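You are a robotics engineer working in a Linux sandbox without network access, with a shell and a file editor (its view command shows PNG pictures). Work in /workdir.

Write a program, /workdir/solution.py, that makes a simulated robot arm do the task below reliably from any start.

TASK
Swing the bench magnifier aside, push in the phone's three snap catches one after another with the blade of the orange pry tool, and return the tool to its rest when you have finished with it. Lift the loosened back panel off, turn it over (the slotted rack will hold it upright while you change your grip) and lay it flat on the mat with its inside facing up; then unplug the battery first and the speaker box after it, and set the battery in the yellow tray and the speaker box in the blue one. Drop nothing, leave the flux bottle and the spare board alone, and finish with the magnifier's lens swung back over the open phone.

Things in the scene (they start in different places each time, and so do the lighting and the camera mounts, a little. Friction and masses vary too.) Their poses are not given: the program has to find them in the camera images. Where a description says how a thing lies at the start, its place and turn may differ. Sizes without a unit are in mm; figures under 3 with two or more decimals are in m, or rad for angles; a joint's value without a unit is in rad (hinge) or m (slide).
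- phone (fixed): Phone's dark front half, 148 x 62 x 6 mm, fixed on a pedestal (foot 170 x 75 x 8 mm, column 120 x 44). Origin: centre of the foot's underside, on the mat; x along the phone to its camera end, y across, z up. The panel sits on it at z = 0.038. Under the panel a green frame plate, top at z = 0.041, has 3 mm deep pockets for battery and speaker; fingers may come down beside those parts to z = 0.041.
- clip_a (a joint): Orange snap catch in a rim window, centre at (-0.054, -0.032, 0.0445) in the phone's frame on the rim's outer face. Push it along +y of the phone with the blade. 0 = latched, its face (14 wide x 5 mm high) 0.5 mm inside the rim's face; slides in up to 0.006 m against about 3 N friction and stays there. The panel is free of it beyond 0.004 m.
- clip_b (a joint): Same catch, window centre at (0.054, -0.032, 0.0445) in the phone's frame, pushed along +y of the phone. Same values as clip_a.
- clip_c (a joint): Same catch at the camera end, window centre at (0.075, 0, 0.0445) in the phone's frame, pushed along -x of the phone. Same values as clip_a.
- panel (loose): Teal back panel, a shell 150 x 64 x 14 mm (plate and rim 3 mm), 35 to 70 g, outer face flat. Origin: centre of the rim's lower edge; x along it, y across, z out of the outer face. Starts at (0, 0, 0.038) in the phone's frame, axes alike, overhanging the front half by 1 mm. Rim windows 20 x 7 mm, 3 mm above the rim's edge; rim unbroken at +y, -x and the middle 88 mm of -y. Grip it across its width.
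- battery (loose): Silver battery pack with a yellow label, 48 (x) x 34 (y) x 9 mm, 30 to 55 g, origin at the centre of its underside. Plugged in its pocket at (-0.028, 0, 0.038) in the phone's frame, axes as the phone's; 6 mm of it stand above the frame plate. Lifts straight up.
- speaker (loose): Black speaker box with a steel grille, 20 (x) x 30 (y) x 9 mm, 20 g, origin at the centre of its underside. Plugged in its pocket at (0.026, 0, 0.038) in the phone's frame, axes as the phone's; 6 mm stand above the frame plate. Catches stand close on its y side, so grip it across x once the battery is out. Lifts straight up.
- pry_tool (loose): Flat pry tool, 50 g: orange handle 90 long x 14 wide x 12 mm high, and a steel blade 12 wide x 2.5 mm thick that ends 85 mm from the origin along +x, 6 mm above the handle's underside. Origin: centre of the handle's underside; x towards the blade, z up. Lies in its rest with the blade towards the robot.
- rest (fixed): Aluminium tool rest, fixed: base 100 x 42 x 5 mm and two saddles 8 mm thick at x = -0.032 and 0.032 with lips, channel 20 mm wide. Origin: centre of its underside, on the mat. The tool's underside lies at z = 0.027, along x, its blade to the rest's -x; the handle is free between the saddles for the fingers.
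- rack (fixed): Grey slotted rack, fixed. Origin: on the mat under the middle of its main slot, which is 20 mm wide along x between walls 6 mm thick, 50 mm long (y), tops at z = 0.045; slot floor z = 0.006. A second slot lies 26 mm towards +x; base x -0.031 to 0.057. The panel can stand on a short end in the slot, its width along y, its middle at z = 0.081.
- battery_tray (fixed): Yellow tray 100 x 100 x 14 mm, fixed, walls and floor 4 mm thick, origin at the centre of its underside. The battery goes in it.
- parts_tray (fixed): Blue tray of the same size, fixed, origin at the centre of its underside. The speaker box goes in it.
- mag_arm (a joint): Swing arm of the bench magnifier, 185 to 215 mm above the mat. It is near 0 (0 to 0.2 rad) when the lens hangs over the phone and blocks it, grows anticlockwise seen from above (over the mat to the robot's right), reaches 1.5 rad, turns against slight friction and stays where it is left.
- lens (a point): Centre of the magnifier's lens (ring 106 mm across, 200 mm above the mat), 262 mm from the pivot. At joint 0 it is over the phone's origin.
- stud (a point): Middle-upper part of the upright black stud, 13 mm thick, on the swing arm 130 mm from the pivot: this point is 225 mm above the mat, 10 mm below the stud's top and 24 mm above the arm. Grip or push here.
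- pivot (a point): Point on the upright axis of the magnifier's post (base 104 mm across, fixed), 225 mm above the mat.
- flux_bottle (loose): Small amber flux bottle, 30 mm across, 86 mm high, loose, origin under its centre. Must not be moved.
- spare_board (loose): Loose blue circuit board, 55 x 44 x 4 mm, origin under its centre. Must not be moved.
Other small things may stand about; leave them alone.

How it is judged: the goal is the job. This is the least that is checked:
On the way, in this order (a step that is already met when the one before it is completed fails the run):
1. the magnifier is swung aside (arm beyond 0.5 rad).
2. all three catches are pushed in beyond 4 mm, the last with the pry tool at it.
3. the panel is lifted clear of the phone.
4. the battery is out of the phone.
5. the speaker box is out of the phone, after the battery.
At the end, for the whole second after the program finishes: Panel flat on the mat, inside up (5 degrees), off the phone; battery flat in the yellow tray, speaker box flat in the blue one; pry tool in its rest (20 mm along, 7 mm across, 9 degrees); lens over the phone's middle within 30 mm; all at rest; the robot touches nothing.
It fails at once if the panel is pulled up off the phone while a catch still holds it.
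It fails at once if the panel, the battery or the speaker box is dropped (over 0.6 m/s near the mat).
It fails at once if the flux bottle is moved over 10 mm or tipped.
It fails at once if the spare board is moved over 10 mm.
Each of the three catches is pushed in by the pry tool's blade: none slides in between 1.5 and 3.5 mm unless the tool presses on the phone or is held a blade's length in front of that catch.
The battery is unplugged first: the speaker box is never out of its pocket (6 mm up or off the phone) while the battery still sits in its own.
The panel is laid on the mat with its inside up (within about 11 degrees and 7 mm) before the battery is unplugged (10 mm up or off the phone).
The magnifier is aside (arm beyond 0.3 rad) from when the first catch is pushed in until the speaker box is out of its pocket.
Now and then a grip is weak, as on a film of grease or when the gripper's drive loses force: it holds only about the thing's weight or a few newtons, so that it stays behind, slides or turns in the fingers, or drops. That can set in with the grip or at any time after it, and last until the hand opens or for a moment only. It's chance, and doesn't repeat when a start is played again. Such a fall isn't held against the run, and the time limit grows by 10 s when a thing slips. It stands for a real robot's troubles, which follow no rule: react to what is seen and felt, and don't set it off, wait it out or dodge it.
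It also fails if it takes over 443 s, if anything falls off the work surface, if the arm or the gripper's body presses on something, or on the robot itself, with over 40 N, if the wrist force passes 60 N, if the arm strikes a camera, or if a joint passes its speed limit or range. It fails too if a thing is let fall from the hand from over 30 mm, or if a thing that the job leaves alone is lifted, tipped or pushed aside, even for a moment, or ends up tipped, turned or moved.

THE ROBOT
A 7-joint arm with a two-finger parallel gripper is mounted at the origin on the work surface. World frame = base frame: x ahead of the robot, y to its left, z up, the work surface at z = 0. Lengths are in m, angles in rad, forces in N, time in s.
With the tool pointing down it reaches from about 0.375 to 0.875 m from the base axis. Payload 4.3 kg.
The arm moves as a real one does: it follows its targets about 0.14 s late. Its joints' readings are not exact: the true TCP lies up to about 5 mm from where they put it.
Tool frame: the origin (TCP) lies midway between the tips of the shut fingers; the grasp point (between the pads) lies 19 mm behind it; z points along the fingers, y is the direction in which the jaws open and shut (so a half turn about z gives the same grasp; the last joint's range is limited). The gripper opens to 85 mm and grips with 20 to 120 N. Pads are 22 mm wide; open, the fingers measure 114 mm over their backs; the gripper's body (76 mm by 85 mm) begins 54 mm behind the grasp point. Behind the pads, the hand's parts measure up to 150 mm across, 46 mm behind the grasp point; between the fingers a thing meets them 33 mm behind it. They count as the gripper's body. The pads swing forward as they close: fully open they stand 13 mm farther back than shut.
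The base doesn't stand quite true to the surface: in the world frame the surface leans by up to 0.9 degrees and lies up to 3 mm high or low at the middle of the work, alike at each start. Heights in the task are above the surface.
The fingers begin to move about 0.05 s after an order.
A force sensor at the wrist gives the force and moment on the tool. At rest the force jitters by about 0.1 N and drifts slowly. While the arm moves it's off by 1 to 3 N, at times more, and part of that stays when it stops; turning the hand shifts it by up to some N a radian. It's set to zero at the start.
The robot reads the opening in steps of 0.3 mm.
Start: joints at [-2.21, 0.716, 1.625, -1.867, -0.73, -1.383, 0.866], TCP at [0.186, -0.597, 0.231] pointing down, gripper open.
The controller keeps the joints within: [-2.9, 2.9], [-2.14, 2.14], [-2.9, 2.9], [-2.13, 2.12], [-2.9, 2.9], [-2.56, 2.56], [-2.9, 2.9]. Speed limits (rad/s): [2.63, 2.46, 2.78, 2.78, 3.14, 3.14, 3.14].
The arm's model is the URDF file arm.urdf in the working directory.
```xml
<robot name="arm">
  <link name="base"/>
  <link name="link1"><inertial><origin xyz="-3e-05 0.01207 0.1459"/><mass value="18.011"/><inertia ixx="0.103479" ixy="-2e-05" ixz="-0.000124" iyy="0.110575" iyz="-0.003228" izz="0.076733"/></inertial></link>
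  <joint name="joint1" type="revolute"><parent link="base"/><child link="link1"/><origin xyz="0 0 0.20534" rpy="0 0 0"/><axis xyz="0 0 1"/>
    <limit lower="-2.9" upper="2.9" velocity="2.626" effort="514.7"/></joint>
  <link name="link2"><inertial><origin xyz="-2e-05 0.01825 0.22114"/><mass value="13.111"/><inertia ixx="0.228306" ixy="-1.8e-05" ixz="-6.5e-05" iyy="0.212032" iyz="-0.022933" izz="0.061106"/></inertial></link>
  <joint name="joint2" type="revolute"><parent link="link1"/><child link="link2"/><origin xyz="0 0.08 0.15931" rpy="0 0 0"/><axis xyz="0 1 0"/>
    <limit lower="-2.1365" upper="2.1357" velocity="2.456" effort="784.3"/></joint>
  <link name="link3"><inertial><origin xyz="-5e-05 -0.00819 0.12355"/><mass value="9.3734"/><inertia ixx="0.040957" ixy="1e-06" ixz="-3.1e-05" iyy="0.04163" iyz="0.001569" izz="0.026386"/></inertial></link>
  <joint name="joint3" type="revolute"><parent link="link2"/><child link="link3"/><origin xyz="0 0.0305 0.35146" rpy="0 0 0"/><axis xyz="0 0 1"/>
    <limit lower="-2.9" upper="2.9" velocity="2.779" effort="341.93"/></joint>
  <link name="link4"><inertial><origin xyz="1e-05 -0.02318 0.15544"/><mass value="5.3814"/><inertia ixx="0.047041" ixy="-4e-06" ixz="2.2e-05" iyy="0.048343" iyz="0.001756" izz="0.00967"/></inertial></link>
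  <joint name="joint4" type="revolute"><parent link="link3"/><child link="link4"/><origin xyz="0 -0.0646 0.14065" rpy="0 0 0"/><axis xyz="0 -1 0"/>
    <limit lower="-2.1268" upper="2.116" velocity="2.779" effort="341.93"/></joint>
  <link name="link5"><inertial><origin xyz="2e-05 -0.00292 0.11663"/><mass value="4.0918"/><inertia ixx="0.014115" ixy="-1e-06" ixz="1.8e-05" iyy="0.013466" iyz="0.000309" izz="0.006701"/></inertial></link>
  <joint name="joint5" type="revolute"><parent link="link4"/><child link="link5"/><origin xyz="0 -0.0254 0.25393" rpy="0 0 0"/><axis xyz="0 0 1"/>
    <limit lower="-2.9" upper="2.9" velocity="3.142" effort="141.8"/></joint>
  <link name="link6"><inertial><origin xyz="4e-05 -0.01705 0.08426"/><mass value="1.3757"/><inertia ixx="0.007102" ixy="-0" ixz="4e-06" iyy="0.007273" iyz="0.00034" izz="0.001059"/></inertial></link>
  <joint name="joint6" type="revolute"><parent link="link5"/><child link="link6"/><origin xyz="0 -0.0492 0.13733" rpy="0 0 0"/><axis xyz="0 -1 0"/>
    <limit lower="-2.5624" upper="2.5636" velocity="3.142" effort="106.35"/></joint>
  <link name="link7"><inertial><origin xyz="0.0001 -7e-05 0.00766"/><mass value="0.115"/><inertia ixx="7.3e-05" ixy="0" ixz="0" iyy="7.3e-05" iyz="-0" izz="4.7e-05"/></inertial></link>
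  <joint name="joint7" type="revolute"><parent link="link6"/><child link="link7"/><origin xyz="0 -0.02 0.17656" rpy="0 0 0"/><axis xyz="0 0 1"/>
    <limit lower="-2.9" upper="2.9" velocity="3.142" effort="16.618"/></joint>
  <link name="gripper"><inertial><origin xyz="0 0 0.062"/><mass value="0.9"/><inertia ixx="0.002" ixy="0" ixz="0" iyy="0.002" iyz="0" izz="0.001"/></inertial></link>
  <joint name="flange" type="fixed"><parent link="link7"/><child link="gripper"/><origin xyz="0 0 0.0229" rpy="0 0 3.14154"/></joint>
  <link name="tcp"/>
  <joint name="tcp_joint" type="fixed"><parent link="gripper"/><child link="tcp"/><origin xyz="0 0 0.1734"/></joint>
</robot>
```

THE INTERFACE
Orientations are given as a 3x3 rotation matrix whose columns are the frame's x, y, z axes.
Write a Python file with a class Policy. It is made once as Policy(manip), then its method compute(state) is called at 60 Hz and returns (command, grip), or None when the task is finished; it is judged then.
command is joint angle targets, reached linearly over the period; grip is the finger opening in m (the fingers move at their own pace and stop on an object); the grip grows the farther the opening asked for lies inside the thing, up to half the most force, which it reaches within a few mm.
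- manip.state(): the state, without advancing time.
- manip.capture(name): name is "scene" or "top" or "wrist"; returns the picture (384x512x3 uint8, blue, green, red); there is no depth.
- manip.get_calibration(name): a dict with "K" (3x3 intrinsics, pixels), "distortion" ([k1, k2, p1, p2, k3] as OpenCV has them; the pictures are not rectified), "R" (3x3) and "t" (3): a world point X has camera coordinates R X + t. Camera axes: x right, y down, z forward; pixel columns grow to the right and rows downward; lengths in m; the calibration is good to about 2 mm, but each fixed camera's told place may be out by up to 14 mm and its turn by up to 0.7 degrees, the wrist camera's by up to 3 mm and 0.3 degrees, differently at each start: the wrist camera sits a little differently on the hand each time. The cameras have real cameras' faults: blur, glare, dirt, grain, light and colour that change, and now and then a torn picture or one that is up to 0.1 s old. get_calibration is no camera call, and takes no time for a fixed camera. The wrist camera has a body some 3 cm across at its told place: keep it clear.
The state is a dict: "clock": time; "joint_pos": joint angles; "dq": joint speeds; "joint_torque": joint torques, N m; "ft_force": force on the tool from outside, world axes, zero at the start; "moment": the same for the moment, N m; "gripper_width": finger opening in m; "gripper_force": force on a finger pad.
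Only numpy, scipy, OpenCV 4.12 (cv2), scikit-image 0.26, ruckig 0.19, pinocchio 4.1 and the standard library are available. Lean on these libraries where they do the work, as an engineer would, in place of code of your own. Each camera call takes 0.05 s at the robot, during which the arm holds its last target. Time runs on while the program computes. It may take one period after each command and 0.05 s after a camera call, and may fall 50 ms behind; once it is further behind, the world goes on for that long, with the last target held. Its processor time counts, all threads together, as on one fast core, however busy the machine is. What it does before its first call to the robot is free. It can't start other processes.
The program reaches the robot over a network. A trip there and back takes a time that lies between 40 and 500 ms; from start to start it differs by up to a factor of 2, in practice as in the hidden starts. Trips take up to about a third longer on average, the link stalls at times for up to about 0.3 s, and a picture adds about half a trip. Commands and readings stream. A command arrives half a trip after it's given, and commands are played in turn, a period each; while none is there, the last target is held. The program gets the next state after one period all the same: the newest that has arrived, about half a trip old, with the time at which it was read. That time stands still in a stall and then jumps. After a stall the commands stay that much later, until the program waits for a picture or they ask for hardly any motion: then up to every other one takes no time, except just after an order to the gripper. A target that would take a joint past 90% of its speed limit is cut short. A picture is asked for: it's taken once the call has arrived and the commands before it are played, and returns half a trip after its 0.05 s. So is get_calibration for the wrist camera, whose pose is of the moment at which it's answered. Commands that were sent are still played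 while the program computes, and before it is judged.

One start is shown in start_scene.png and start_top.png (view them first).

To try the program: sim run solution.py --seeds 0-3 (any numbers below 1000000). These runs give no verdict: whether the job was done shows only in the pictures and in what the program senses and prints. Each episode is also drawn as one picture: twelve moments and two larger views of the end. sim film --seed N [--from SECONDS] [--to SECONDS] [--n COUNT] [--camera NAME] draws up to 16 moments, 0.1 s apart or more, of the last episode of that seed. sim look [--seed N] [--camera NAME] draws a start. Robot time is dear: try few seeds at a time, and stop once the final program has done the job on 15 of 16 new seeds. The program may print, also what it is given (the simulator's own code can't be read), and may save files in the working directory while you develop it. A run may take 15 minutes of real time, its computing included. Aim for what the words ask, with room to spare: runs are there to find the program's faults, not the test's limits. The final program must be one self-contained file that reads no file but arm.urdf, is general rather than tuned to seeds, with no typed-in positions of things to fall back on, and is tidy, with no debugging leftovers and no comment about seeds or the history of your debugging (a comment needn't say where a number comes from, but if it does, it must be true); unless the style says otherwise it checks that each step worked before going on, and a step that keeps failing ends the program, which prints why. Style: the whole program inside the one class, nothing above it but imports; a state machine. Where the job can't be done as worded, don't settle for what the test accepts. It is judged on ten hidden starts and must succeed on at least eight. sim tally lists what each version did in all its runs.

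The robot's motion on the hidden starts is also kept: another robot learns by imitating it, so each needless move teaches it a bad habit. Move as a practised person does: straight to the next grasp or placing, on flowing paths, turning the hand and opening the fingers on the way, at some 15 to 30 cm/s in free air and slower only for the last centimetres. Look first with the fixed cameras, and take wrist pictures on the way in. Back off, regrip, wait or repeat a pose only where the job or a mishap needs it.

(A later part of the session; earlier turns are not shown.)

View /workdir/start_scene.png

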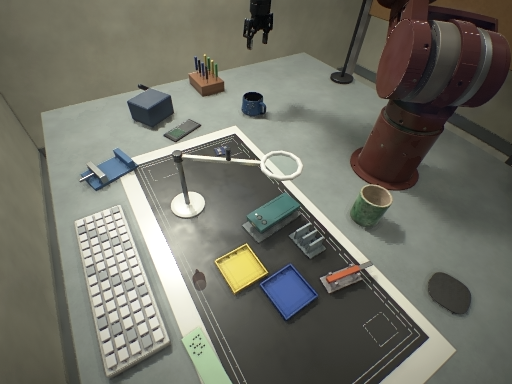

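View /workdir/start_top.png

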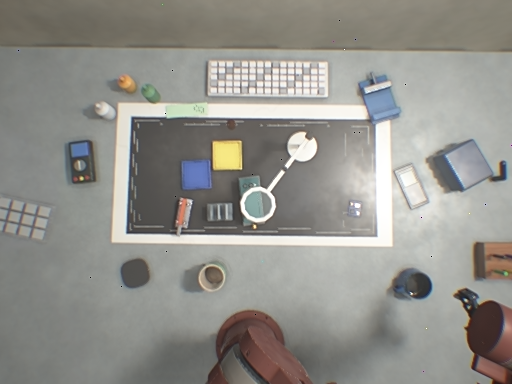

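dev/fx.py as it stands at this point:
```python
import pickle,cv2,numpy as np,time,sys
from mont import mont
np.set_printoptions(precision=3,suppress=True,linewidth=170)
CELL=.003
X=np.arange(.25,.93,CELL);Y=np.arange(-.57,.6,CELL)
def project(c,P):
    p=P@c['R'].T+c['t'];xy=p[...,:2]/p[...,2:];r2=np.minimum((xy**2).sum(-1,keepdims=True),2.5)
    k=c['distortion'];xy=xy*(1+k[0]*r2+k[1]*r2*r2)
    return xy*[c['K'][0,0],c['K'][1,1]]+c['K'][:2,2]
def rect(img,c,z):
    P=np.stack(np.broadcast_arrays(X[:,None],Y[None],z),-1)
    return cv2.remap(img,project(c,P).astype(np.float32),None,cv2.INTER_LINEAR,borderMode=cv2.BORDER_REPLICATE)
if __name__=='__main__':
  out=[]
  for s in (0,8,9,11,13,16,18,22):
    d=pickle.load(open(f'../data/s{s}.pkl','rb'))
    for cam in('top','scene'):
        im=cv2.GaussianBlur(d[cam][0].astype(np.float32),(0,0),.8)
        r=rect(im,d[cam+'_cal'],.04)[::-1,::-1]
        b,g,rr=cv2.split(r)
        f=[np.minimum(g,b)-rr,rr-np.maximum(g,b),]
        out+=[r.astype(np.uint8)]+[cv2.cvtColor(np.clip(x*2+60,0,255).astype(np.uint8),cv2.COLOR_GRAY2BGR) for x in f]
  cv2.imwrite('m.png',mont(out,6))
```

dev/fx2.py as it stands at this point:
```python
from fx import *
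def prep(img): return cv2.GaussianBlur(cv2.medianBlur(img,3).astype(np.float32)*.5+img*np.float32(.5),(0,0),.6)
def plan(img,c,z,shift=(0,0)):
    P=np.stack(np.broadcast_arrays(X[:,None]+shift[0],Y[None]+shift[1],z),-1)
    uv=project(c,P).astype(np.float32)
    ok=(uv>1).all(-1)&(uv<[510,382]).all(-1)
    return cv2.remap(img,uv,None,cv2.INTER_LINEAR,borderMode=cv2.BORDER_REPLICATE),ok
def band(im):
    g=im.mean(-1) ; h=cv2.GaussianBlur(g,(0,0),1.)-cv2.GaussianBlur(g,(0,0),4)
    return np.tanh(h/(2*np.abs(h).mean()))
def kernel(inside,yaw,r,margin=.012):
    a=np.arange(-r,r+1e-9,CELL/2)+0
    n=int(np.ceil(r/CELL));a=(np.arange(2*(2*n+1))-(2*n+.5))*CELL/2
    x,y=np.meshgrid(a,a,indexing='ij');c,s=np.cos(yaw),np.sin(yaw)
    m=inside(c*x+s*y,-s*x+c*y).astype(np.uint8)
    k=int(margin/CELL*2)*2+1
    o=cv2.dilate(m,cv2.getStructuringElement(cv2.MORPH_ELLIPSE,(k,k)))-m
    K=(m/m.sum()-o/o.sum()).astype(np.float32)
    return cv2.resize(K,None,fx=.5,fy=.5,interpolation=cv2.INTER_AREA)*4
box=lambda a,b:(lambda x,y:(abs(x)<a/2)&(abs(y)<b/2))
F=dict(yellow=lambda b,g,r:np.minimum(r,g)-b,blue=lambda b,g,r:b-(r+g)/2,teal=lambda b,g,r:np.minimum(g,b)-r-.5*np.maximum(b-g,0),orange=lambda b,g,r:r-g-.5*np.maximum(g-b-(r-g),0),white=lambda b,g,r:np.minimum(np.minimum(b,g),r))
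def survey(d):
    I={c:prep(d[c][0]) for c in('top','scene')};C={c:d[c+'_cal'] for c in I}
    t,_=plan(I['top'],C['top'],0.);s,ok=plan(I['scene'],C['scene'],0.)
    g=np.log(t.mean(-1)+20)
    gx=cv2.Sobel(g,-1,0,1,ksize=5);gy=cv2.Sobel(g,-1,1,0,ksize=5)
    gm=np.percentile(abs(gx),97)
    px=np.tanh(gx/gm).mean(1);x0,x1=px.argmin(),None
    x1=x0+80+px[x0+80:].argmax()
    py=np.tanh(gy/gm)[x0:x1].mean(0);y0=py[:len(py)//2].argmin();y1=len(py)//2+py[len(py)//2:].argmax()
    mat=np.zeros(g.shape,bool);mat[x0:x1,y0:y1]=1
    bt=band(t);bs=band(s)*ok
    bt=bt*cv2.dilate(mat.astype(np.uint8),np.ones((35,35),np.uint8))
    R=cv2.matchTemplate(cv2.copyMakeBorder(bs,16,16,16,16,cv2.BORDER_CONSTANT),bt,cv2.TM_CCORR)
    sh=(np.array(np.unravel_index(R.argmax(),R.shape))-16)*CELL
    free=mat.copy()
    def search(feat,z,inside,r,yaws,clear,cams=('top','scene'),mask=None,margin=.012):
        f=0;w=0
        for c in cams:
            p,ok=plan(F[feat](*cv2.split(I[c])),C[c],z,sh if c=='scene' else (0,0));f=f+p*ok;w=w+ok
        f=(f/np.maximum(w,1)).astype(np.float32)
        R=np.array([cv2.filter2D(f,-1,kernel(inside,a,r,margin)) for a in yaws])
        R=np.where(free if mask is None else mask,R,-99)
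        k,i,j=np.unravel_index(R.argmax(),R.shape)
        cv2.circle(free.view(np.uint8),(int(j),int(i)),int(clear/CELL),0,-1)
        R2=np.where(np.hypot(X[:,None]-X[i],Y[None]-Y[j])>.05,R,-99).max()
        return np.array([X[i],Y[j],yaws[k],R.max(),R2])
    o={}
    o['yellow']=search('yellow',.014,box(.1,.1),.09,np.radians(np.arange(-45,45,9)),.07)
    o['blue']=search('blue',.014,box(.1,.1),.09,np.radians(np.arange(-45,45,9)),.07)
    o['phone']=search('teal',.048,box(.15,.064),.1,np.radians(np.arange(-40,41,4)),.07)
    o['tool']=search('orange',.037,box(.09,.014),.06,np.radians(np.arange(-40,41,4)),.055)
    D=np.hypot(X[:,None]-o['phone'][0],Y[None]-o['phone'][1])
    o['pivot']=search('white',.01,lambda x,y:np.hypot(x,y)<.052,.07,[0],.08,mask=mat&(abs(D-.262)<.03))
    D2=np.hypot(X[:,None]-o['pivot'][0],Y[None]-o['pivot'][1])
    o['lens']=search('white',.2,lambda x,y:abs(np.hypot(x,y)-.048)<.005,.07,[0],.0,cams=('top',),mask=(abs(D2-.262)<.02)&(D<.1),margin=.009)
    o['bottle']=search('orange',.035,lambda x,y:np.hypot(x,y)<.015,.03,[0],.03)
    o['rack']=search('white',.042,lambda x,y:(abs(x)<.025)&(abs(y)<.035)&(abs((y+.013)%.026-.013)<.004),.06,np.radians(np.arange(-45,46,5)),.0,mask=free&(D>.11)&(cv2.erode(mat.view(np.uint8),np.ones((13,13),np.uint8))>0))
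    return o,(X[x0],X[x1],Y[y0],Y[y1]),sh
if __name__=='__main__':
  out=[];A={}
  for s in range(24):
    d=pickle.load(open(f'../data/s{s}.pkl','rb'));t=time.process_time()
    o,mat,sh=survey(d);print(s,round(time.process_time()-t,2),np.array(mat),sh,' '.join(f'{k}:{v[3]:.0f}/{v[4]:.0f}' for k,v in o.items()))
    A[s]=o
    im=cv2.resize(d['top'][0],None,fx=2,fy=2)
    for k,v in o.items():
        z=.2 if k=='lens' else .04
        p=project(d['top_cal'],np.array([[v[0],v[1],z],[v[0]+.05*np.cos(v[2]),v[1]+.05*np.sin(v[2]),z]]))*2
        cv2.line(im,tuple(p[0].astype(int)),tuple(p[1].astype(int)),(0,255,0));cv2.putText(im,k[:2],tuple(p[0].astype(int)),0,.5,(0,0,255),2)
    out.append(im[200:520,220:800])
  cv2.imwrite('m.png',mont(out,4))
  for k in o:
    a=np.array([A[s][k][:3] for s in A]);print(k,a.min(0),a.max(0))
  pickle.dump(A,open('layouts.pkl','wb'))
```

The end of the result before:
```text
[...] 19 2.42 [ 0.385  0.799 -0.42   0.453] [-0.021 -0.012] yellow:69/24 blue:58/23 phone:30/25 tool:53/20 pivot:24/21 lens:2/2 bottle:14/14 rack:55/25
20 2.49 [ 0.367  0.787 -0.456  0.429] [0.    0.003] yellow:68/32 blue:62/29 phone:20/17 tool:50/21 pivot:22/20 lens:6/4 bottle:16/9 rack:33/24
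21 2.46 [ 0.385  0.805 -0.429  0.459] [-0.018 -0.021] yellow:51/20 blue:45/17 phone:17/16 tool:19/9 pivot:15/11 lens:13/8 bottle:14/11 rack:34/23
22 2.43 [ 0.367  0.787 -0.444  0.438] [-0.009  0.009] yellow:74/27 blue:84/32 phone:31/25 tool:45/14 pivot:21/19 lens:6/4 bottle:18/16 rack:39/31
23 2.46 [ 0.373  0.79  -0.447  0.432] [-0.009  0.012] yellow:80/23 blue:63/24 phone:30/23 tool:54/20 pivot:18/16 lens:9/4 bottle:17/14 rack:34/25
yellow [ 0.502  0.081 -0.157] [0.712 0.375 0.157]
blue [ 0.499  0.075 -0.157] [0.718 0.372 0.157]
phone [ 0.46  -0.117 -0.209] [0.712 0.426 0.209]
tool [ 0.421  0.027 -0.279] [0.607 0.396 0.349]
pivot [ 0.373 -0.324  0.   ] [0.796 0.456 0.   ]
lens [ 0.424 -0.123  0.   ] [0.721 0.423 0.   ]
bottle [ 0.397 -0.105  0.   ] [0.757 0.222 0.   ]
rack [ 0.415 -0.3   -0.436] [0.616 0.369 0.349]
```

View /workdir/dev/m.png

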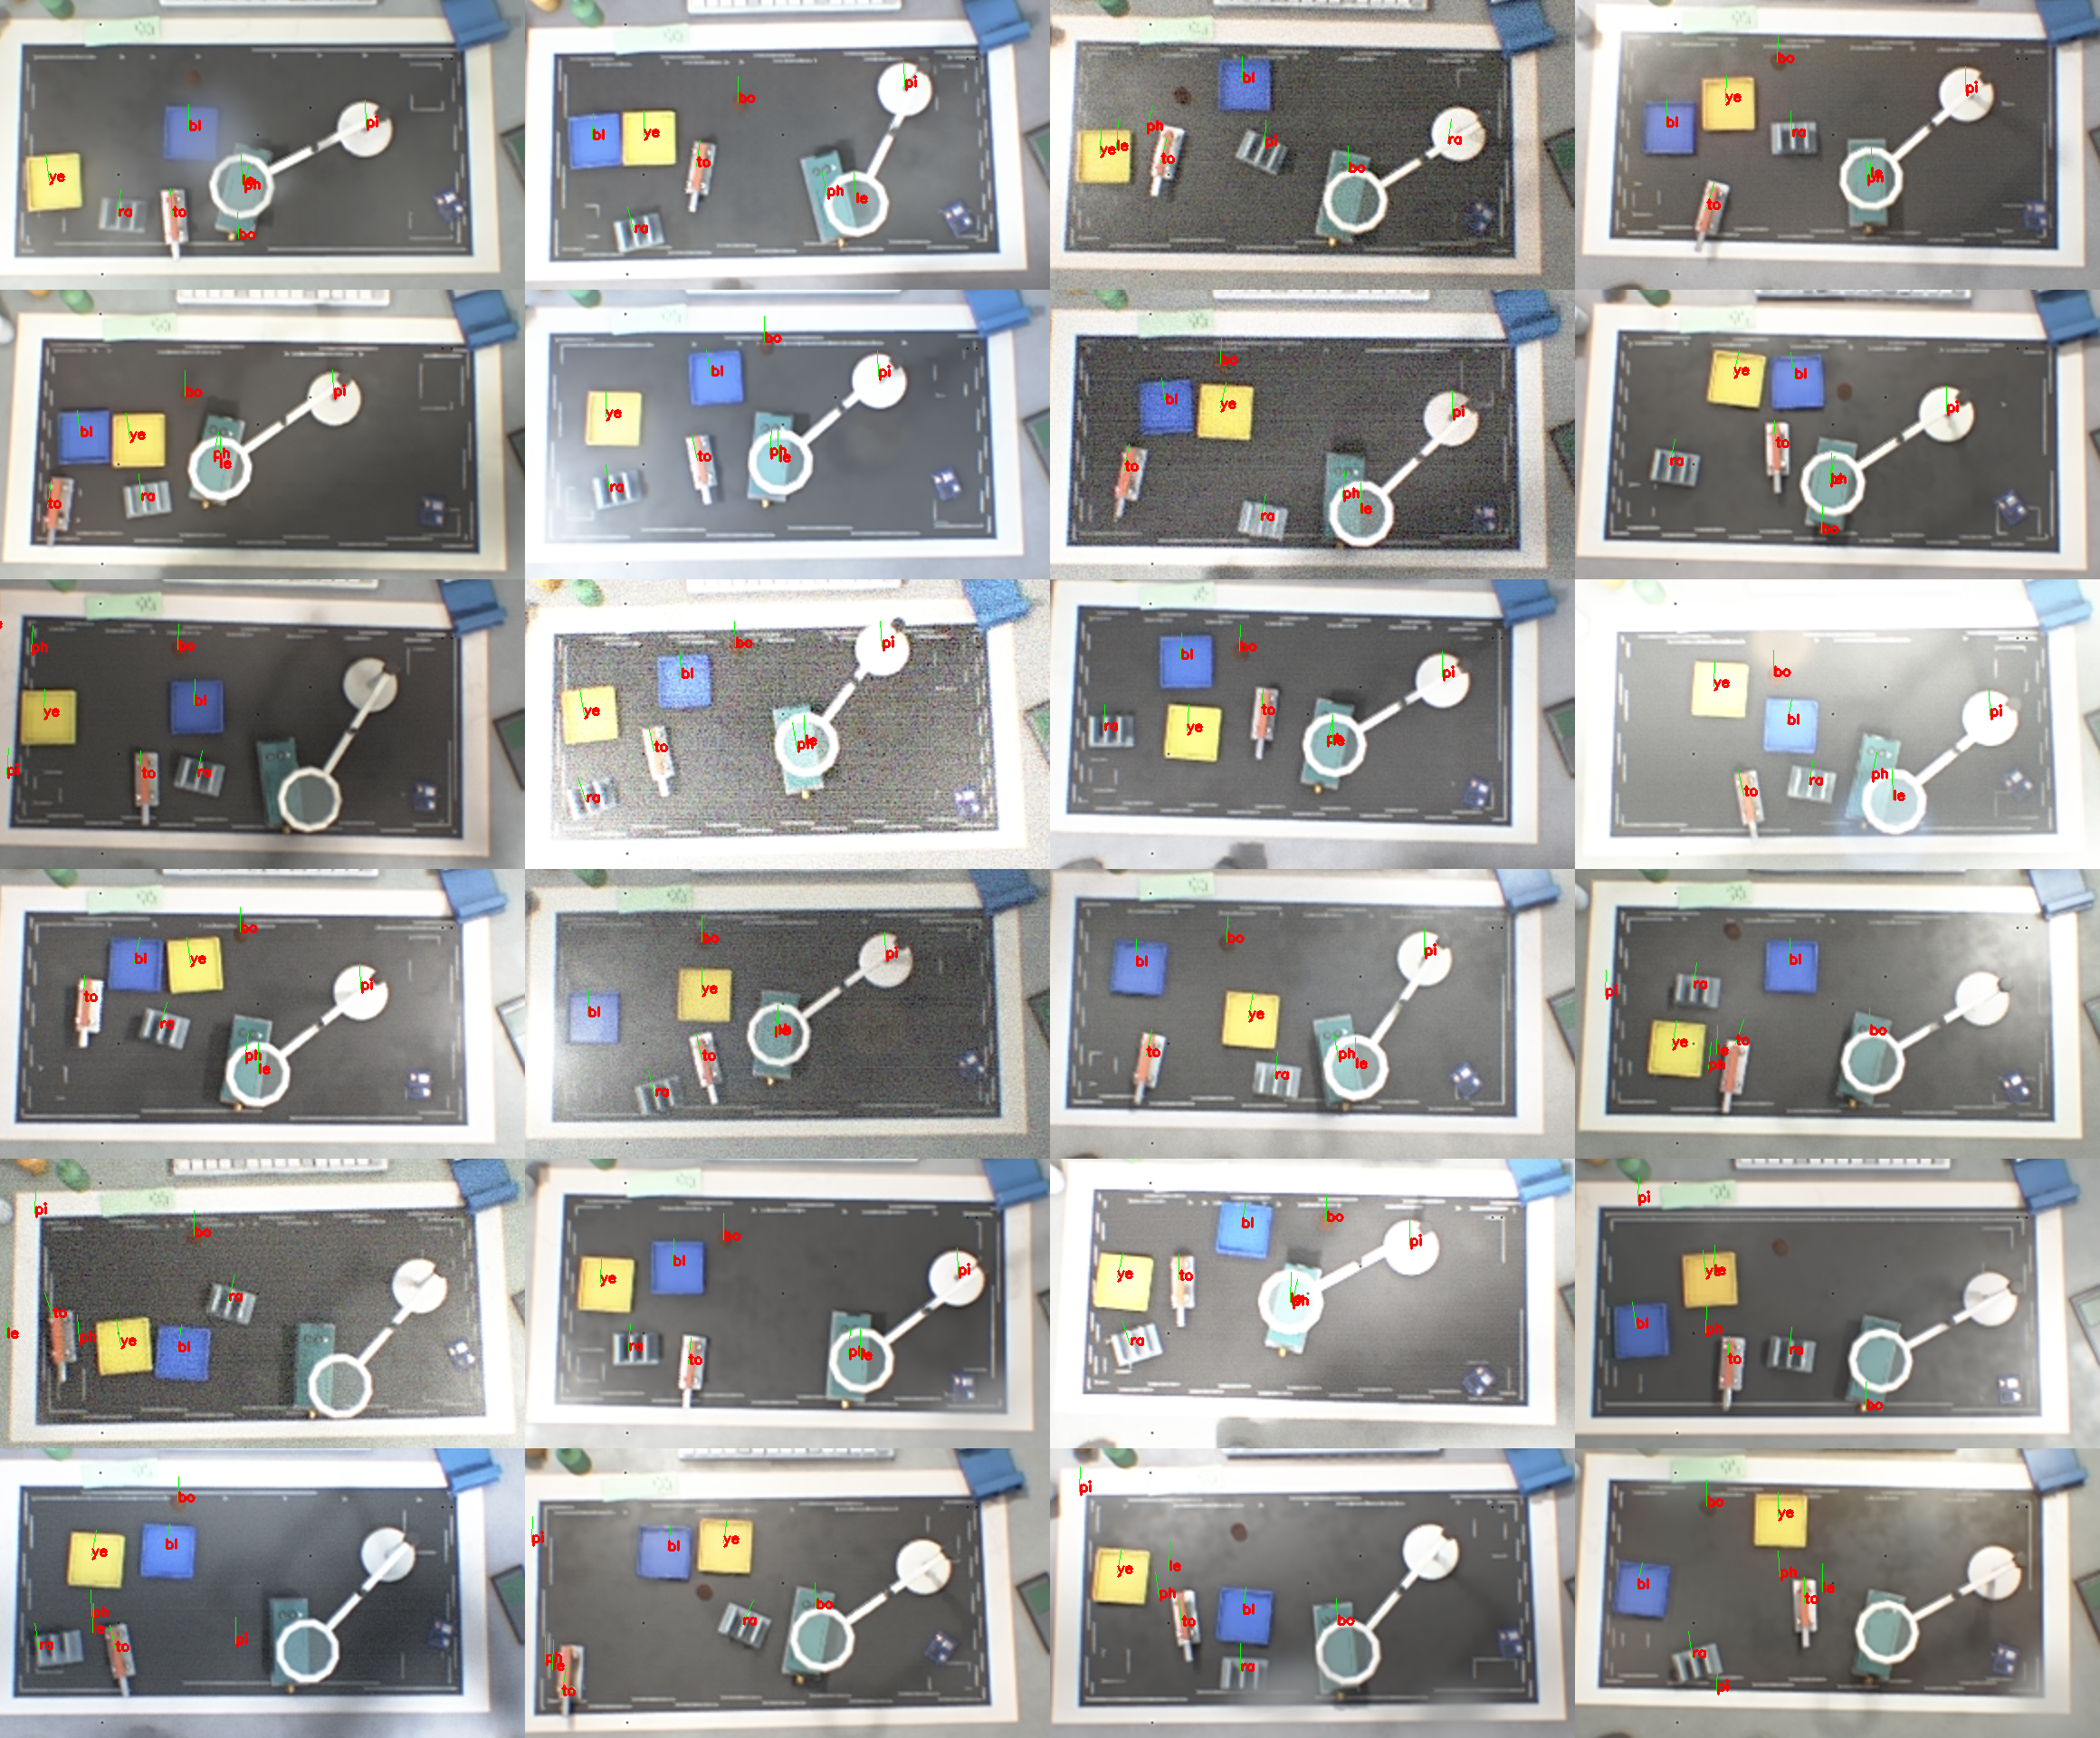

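```bash
cd /workdir/dev; cat > base.py <<'E'
import cv2
import numpy as np
import pinocchio as pin
from scipy.spatial.transform import Rotation


class Base:
    DT = 1 / 60
    LIMIT = np.array([2.9, 2.14, 2.9, 2.12, 2.9, 2.56, 2.9])
    SPEED = np.array([2.63, 2.46, 2.78, 2.78, 3.14, 3.14, 3.14])
    CELL = 0.003
    def __init__(self, manip):
        cv2.setNumThreads(1)
        self.manip = manip
        self.model = pin.buildModelFromUrdf("/workdir/arm.urdf")
        self.data = self.model.createData()
        self.tcp = self.model.getFrameId("tcp")
        self.X = np.arange(0.25, 0.93, self.CELL, dtype=np.float32)
        self.Y = np.arange(-0.57, 0.6, self.CELL, dtype=np.float32)
        self.run = None
    def compute(self, state):
        self.state = state
        if self.run is None:
            self.q = np.array(state["joint_pos"]); self.opening = .085
            T = self.fk(self.q)
            self.at = np.r_[T[:3, 3], np.arctan2(T[1, 0], T[0, 0]), 0]
            c = self.manip.get_calibration("wrist")
            C = np.eye(4); C[:3, :3] = c["R"]; C[:3, 3] = c["t"]
            self.mount = np.linalg.inv(C @ T); self.wcal = c
            self.run = self.main()
        try:
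            next(self.run)
        except StopIteration:
            return None
        return self.q, self.opening
    def fk(self, q):
        pin.forwardKinematics(self.model, self.data, q)
        return pin.updateFramePlacement(self.model, self.data, self.tcp).homogeneous
    @staticmethod
    def turn(heading, tilt):
        c, s, a, b = np.cos(heading), np.sin(heading), np.cos(tilt), np.sin(tilt)
        return np.array([[c * a, s, -c * b], [s * a, -c, -s * b], [-b, 0, -a]])
    def ik(self, q, way, relax):
        R = self.turn(way[3], way[4])
        for i in range(8):
            J = pin.computeFrameJacobian(self.model, self.data, q, self.tcp, pin.LOCAL_WORLD_ALIGNED)
            T = self.data.oMf[self.tcp]
            e = np.concatenate([way[:3] - T.translation, pin.log3(R @ T.rotation.T)])
            if i and e @ e < 1e-9:
                return q if (abs(q) < self.LIMIT - 0.04).all() else None
            u = q / self.LIMIT
            room = np.maximum(1 - u ** 4, 0.02)
            JW = J * room
            inv = JW.T @ np.linalg.inv(JW @ J.T + 1e-6 * np.eye(6))
            dq = inv @ e
            if i == 0:
                pull = -u ** 3 / room ** .5 - .25*(q - self.POSTURE) * self.PW
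                pull = pull - inv @ (J @ pull)
                dq += pull * relax / max(1, np.linalg.norm(pull))
            q = q + dq
        return None
    POSTURE = np.array([0, 0, 1.0, 0, 0, 0, 0.]); PW = np.array([0, 0, 1., 0, 0, 0, 0])
    def plan(self, legs, q, at, step=0.02):
        qs, ts, ends = [q], [0.], []
        for way, speed in legs:
            d = way - at
            dist, ang = np.linalg.norm(d[:3]), np.linalg.norm(d[3:])
            n = max(1, int(np.ceil(max(dist, 0.2 * ang) / step)))
            for k in range(1, n + 1):
                q = self.ik(q, at + d * k / n, 3 * max(dist, 0.2 * ang) / n)
                if q is None:
                    return None
                ts.append(ts[-1] + max(dist / n / speed, ang / n / 1.3, (abs(q - qs[-1]) / self.SPEED).max() / 0.6, 1e-4))
                qs.append(q)
            at = way
            ends.append(ts[-1])
        return np.array(qs), np.array(ts), ends
    def move(self, *legs, blend=0.4):
        legs = [(np.array(w, float), v) for w, v in legs]
        qs, ts, _ = self.plan(legs, self.q, self.at)
        n = int(blend / self.DT)
        t = np.arange(-n, int(ts[-1] / self.DT) + n + 1) * self.DT
        w = np.hanning(n + 2)[1:-1]
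        Q = np.array([np.convolve(np.interp(t, ts, j), w / w.sum(), "valid") for j in qs.T]).T
        for self.q in Q[2:]:
            yield
        self.at = legs[-1][0]
    def wait(self, s):
        for _ in range(int(s / self.DT)):
            yield
    @staticmethod
    def project(c, P):
        p = P @ c["R"].T.astype(P.dtype) + c["t"].astype(P.dtype)
        x, y = p[..., 0] / p[..., 2], p[..., 1] / p[..., 2]
        r2 = np.minimum(x * x + y * y, 2.5)
        k, K = c["distortion"].tolist(), c["K"].tolist()
        f = 1 + r2 * (k[0] + k[1] * r2)
        return np.stack([x * f * K[0][0] + K[0][2], y * f * K[1][1] + K[1][2]], -1)
E
python - <<'E'
import re
s=open('fx2.py').read()
s=s.replace("f=(f/np.maximum(w,1)).astype(np.float32)","f=(f/np.maximum(w,1)).astype(np.float32);f=np.maximum(f-np.median(f[mat]),0)")
s=s.replace("o['bottle']=search('orange',.035,lambda x,y:np.hypot(x,y)<.015,.03,[0],.03)","o['bottle']=search('orange',.035,lambda x,y:np.hypot(x,y)<.015,.03,[0],.03,mask=free&(D>.1))")
s=s.replace("from fx import *","from fx import *\ncv2.setNumThreads(1)")
open('fx2.py','w').write(s)
E
OMP_NUM_THREADS=1 python fx2.py
```

View /workdir/dev/m.png

```text
0 2.57 [ 0.379  0.799 -0.438  0.444] [-0.021 -0.009] yellow:70/21 blue:55/17 phone:24/13 tool:52/22 pivot:106/24 lens:68/8 bottle:13/4 rack:48/17
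1 2.44 [ 0.361  0.775 -0.414  0.459] [ 0.018 -0.021] yellow:81/26 blue:74/23 phone:27/15 tool:53/20 pivot:109/23 lens:70/7 bottle:19/3 rack:48/24
2 2.62 [ 0.385  0.805 -0.438  0.447] [-0.018  0.003] yellow:81/23 blue:76/21 phone:22/12 tool:55/21 pivot:101/19 lens:87/7 bottle:20/5 rack:50/26
3 2.57 [ 0.373  0.79  -0.453  0.429] [0.003 0.012] yellow:75/22 blue:65/19 phone:28/15 tool:54/22 pivot:119/20 lens:83/12 bottle:15/6 rack:51/21
4 2.5 [ 0.364  0.778 -0.432  0.438] [ 0.003 -0.015] yellow:68/21 blue:62/19 phone:25/15 tool:33/14 pivot:106/16 lens:84/8 bottle:15/7 rack:36/21
5 2.47 [ 0.373  0.787 -0.435  0.438] [ 0.003 -0.012] yellow:64/20 blue:69/21 phone:24/16 tool:43/17 pivot:108/18 lens:65/6 bottle:14/5 rack:42/20
6 2.53 [ 0.367  0.787 -0.447  0.432] [0.009 0.003] yellow:77/23 blue:67/17 phone:21/12 tool:42/17 pivot:107/26 lens:87/7 bottle:17/4 rack:43/20
7 2.42 [ 0.373  0.79  -0.441  0.438] [-0.012  0.006] yellow:72/21 blue:67/21 phone:22/13 tool:51/21 pivot:103/23 lens:85/13 bottle:11/3 rack:41/14
8 2.44 [ 0.373  0.793 -0.447  0.435] [0.009 0.   ] yellow:75/21 blue:46/15 phone:8/6 tool:39/17 pivot:91/25 lens:82/8 bottle:18/3 rack:49/20
9 2.42 [ 0.388  0.802 -0.432  0.444] [-0.021 -0.003] yellow:52/19 blue:62/18 phone:26/15 tool:33/14 pivot:85/22 lens:45/3 bottle:23/6 rack:53/20
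10 2.51 [ 0.37   0.787 -0.432  0.444] [0. 0.] yellow:79/24 blue:75/23 phone:26/15 tool:51/20 pivot:115/28 lens:79/9 bottle:18/3 rack:44/17
11 2.5 [ 0.355  0.769 -0.438  0.438] [ 0.012 -0.012] yellow:48/14 blue:49/16 phone:16/10 tool:26/11 pivot:80/27 lens:36/3 bottle:18/3 rack:37/15
12 2.44 [ 0.373  0.79  -0.426  0.45 ] [ 0.    -0.012] yellow:77/23 blue:66/18 phone:23/12 tool:53/22 pivot:96/17 lens:79/7 bottle:12/4 rack:35/16
13 2.5 [ 0.385  0.805 -0.432  0.453] [-0.021 -0.012] yellow:73/21 blue:60/18 phone:23/12 tool:49/19 pivot:100/19 lens:77/6 bottle:15/3 rack:40/16
14 2.57 [ 0.367  0.787 -0.429  0.453] [ 0.    -0.003] yellow:76/23 blue:74/21 phone:26/14 tool:55/23 pivot:109/18 lens:68/7 bottle:15/4 rack:50/23
15 2.69 [ 0.37   0.79  -0.432  0.45 ] [-0.003 -0.009] yellow:73/21 blue:70/19 phone:20/12 tool:48/19 pivot:95/19 lens:81/7 bottle:9/3 rack:32/18
16 2.51 [ 0.361  0.781 -0.45   0.426] [0.015 0.021] yellow:69/20 blue:63/17 phone:16/9 tool:42/17 pivot:71/15 lens:72/7 bottle:11/4 rack:26/14
17 2.47 [ 0.355  0.772 -0.426  0.453] [ 0.024 -0.015] yellow:69/20 blue:73/21 phone:25/15 tool:38/15 pivot:113/26 lens:82/11 bottle:21/3 rack:58/18
18 2.41 [ 0.379  0.79  -0.426  0.444] [ 0.    -0.003] yellow:48/14 blue:61/20 phone:21/12 tool:34/16 pivot:95/20 lens:33/4 bottle:21/4 rack:39/24
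19 2.43 [ 0.385  0.799 -0.42   0.453] [-0.021 -0.012] yellow:69/20 blue:58/16 phone:25/14 tool:54/22 pivot:96/27 lens:80/11 bottle:13/4 rack:31/15
20 2.43 [ 0.367  0.787 -0.456  0.429] [0.    0.003] yellow:68/19 blue:62/18 phone:11/6 tool:49/21 pivot:86/15 lens:90/8 bottle:16/5 rack:26/16
21 2.49 [ 0.385  0.805 -0.429  0.459] [-0.018 -0.021] yellow:50/15 blue:42/12 phone:16/10 tool:39/15 pivot:87/21 lens:81/7 bottle:10/3 rack:31/13
22 2.5 [ 0.367  0.787 -0.444  0.438] [-0.009  0.009] yellow:73/22 blue:84/24 phone:25/15 tool:58/23 pivot:116/27 lens:79/8 bottle:16/5 rack:37/21
23 2.45 [ 0.373  0.79  -0.447  0.432] [-0.009  0.012] yellow:80/23 blue:63/18 phone:23/13 tool:55/23 pivot:109/21 lens:79/12 bottle:16/6 rack:38/17
yellow [ 0.502  0.081 -0.157] [0.712 0.375 0.157]
blue [ 0.499  0.072 -0.157] [0.718 0.372 0.157]
phone [ 0.46  -0.12  -0.279] [0.559 0.081 0.209]
tool [ 0.433  0.03  -0.209] [0.607 0.396 0.209]
pivot [ 0.586 -0.345  0.   ] [ 0.748 -0.147  0.   ]
lens [ 0.424 -0.153  0.   ] [0.55  0.057 0.   ]
bottle [ 0.613 -0.03   0.   ] [0.757 0.225 0.   ]
rack [ 0.415  0.042 -0.436] [0.616 0.366 0.349]
```

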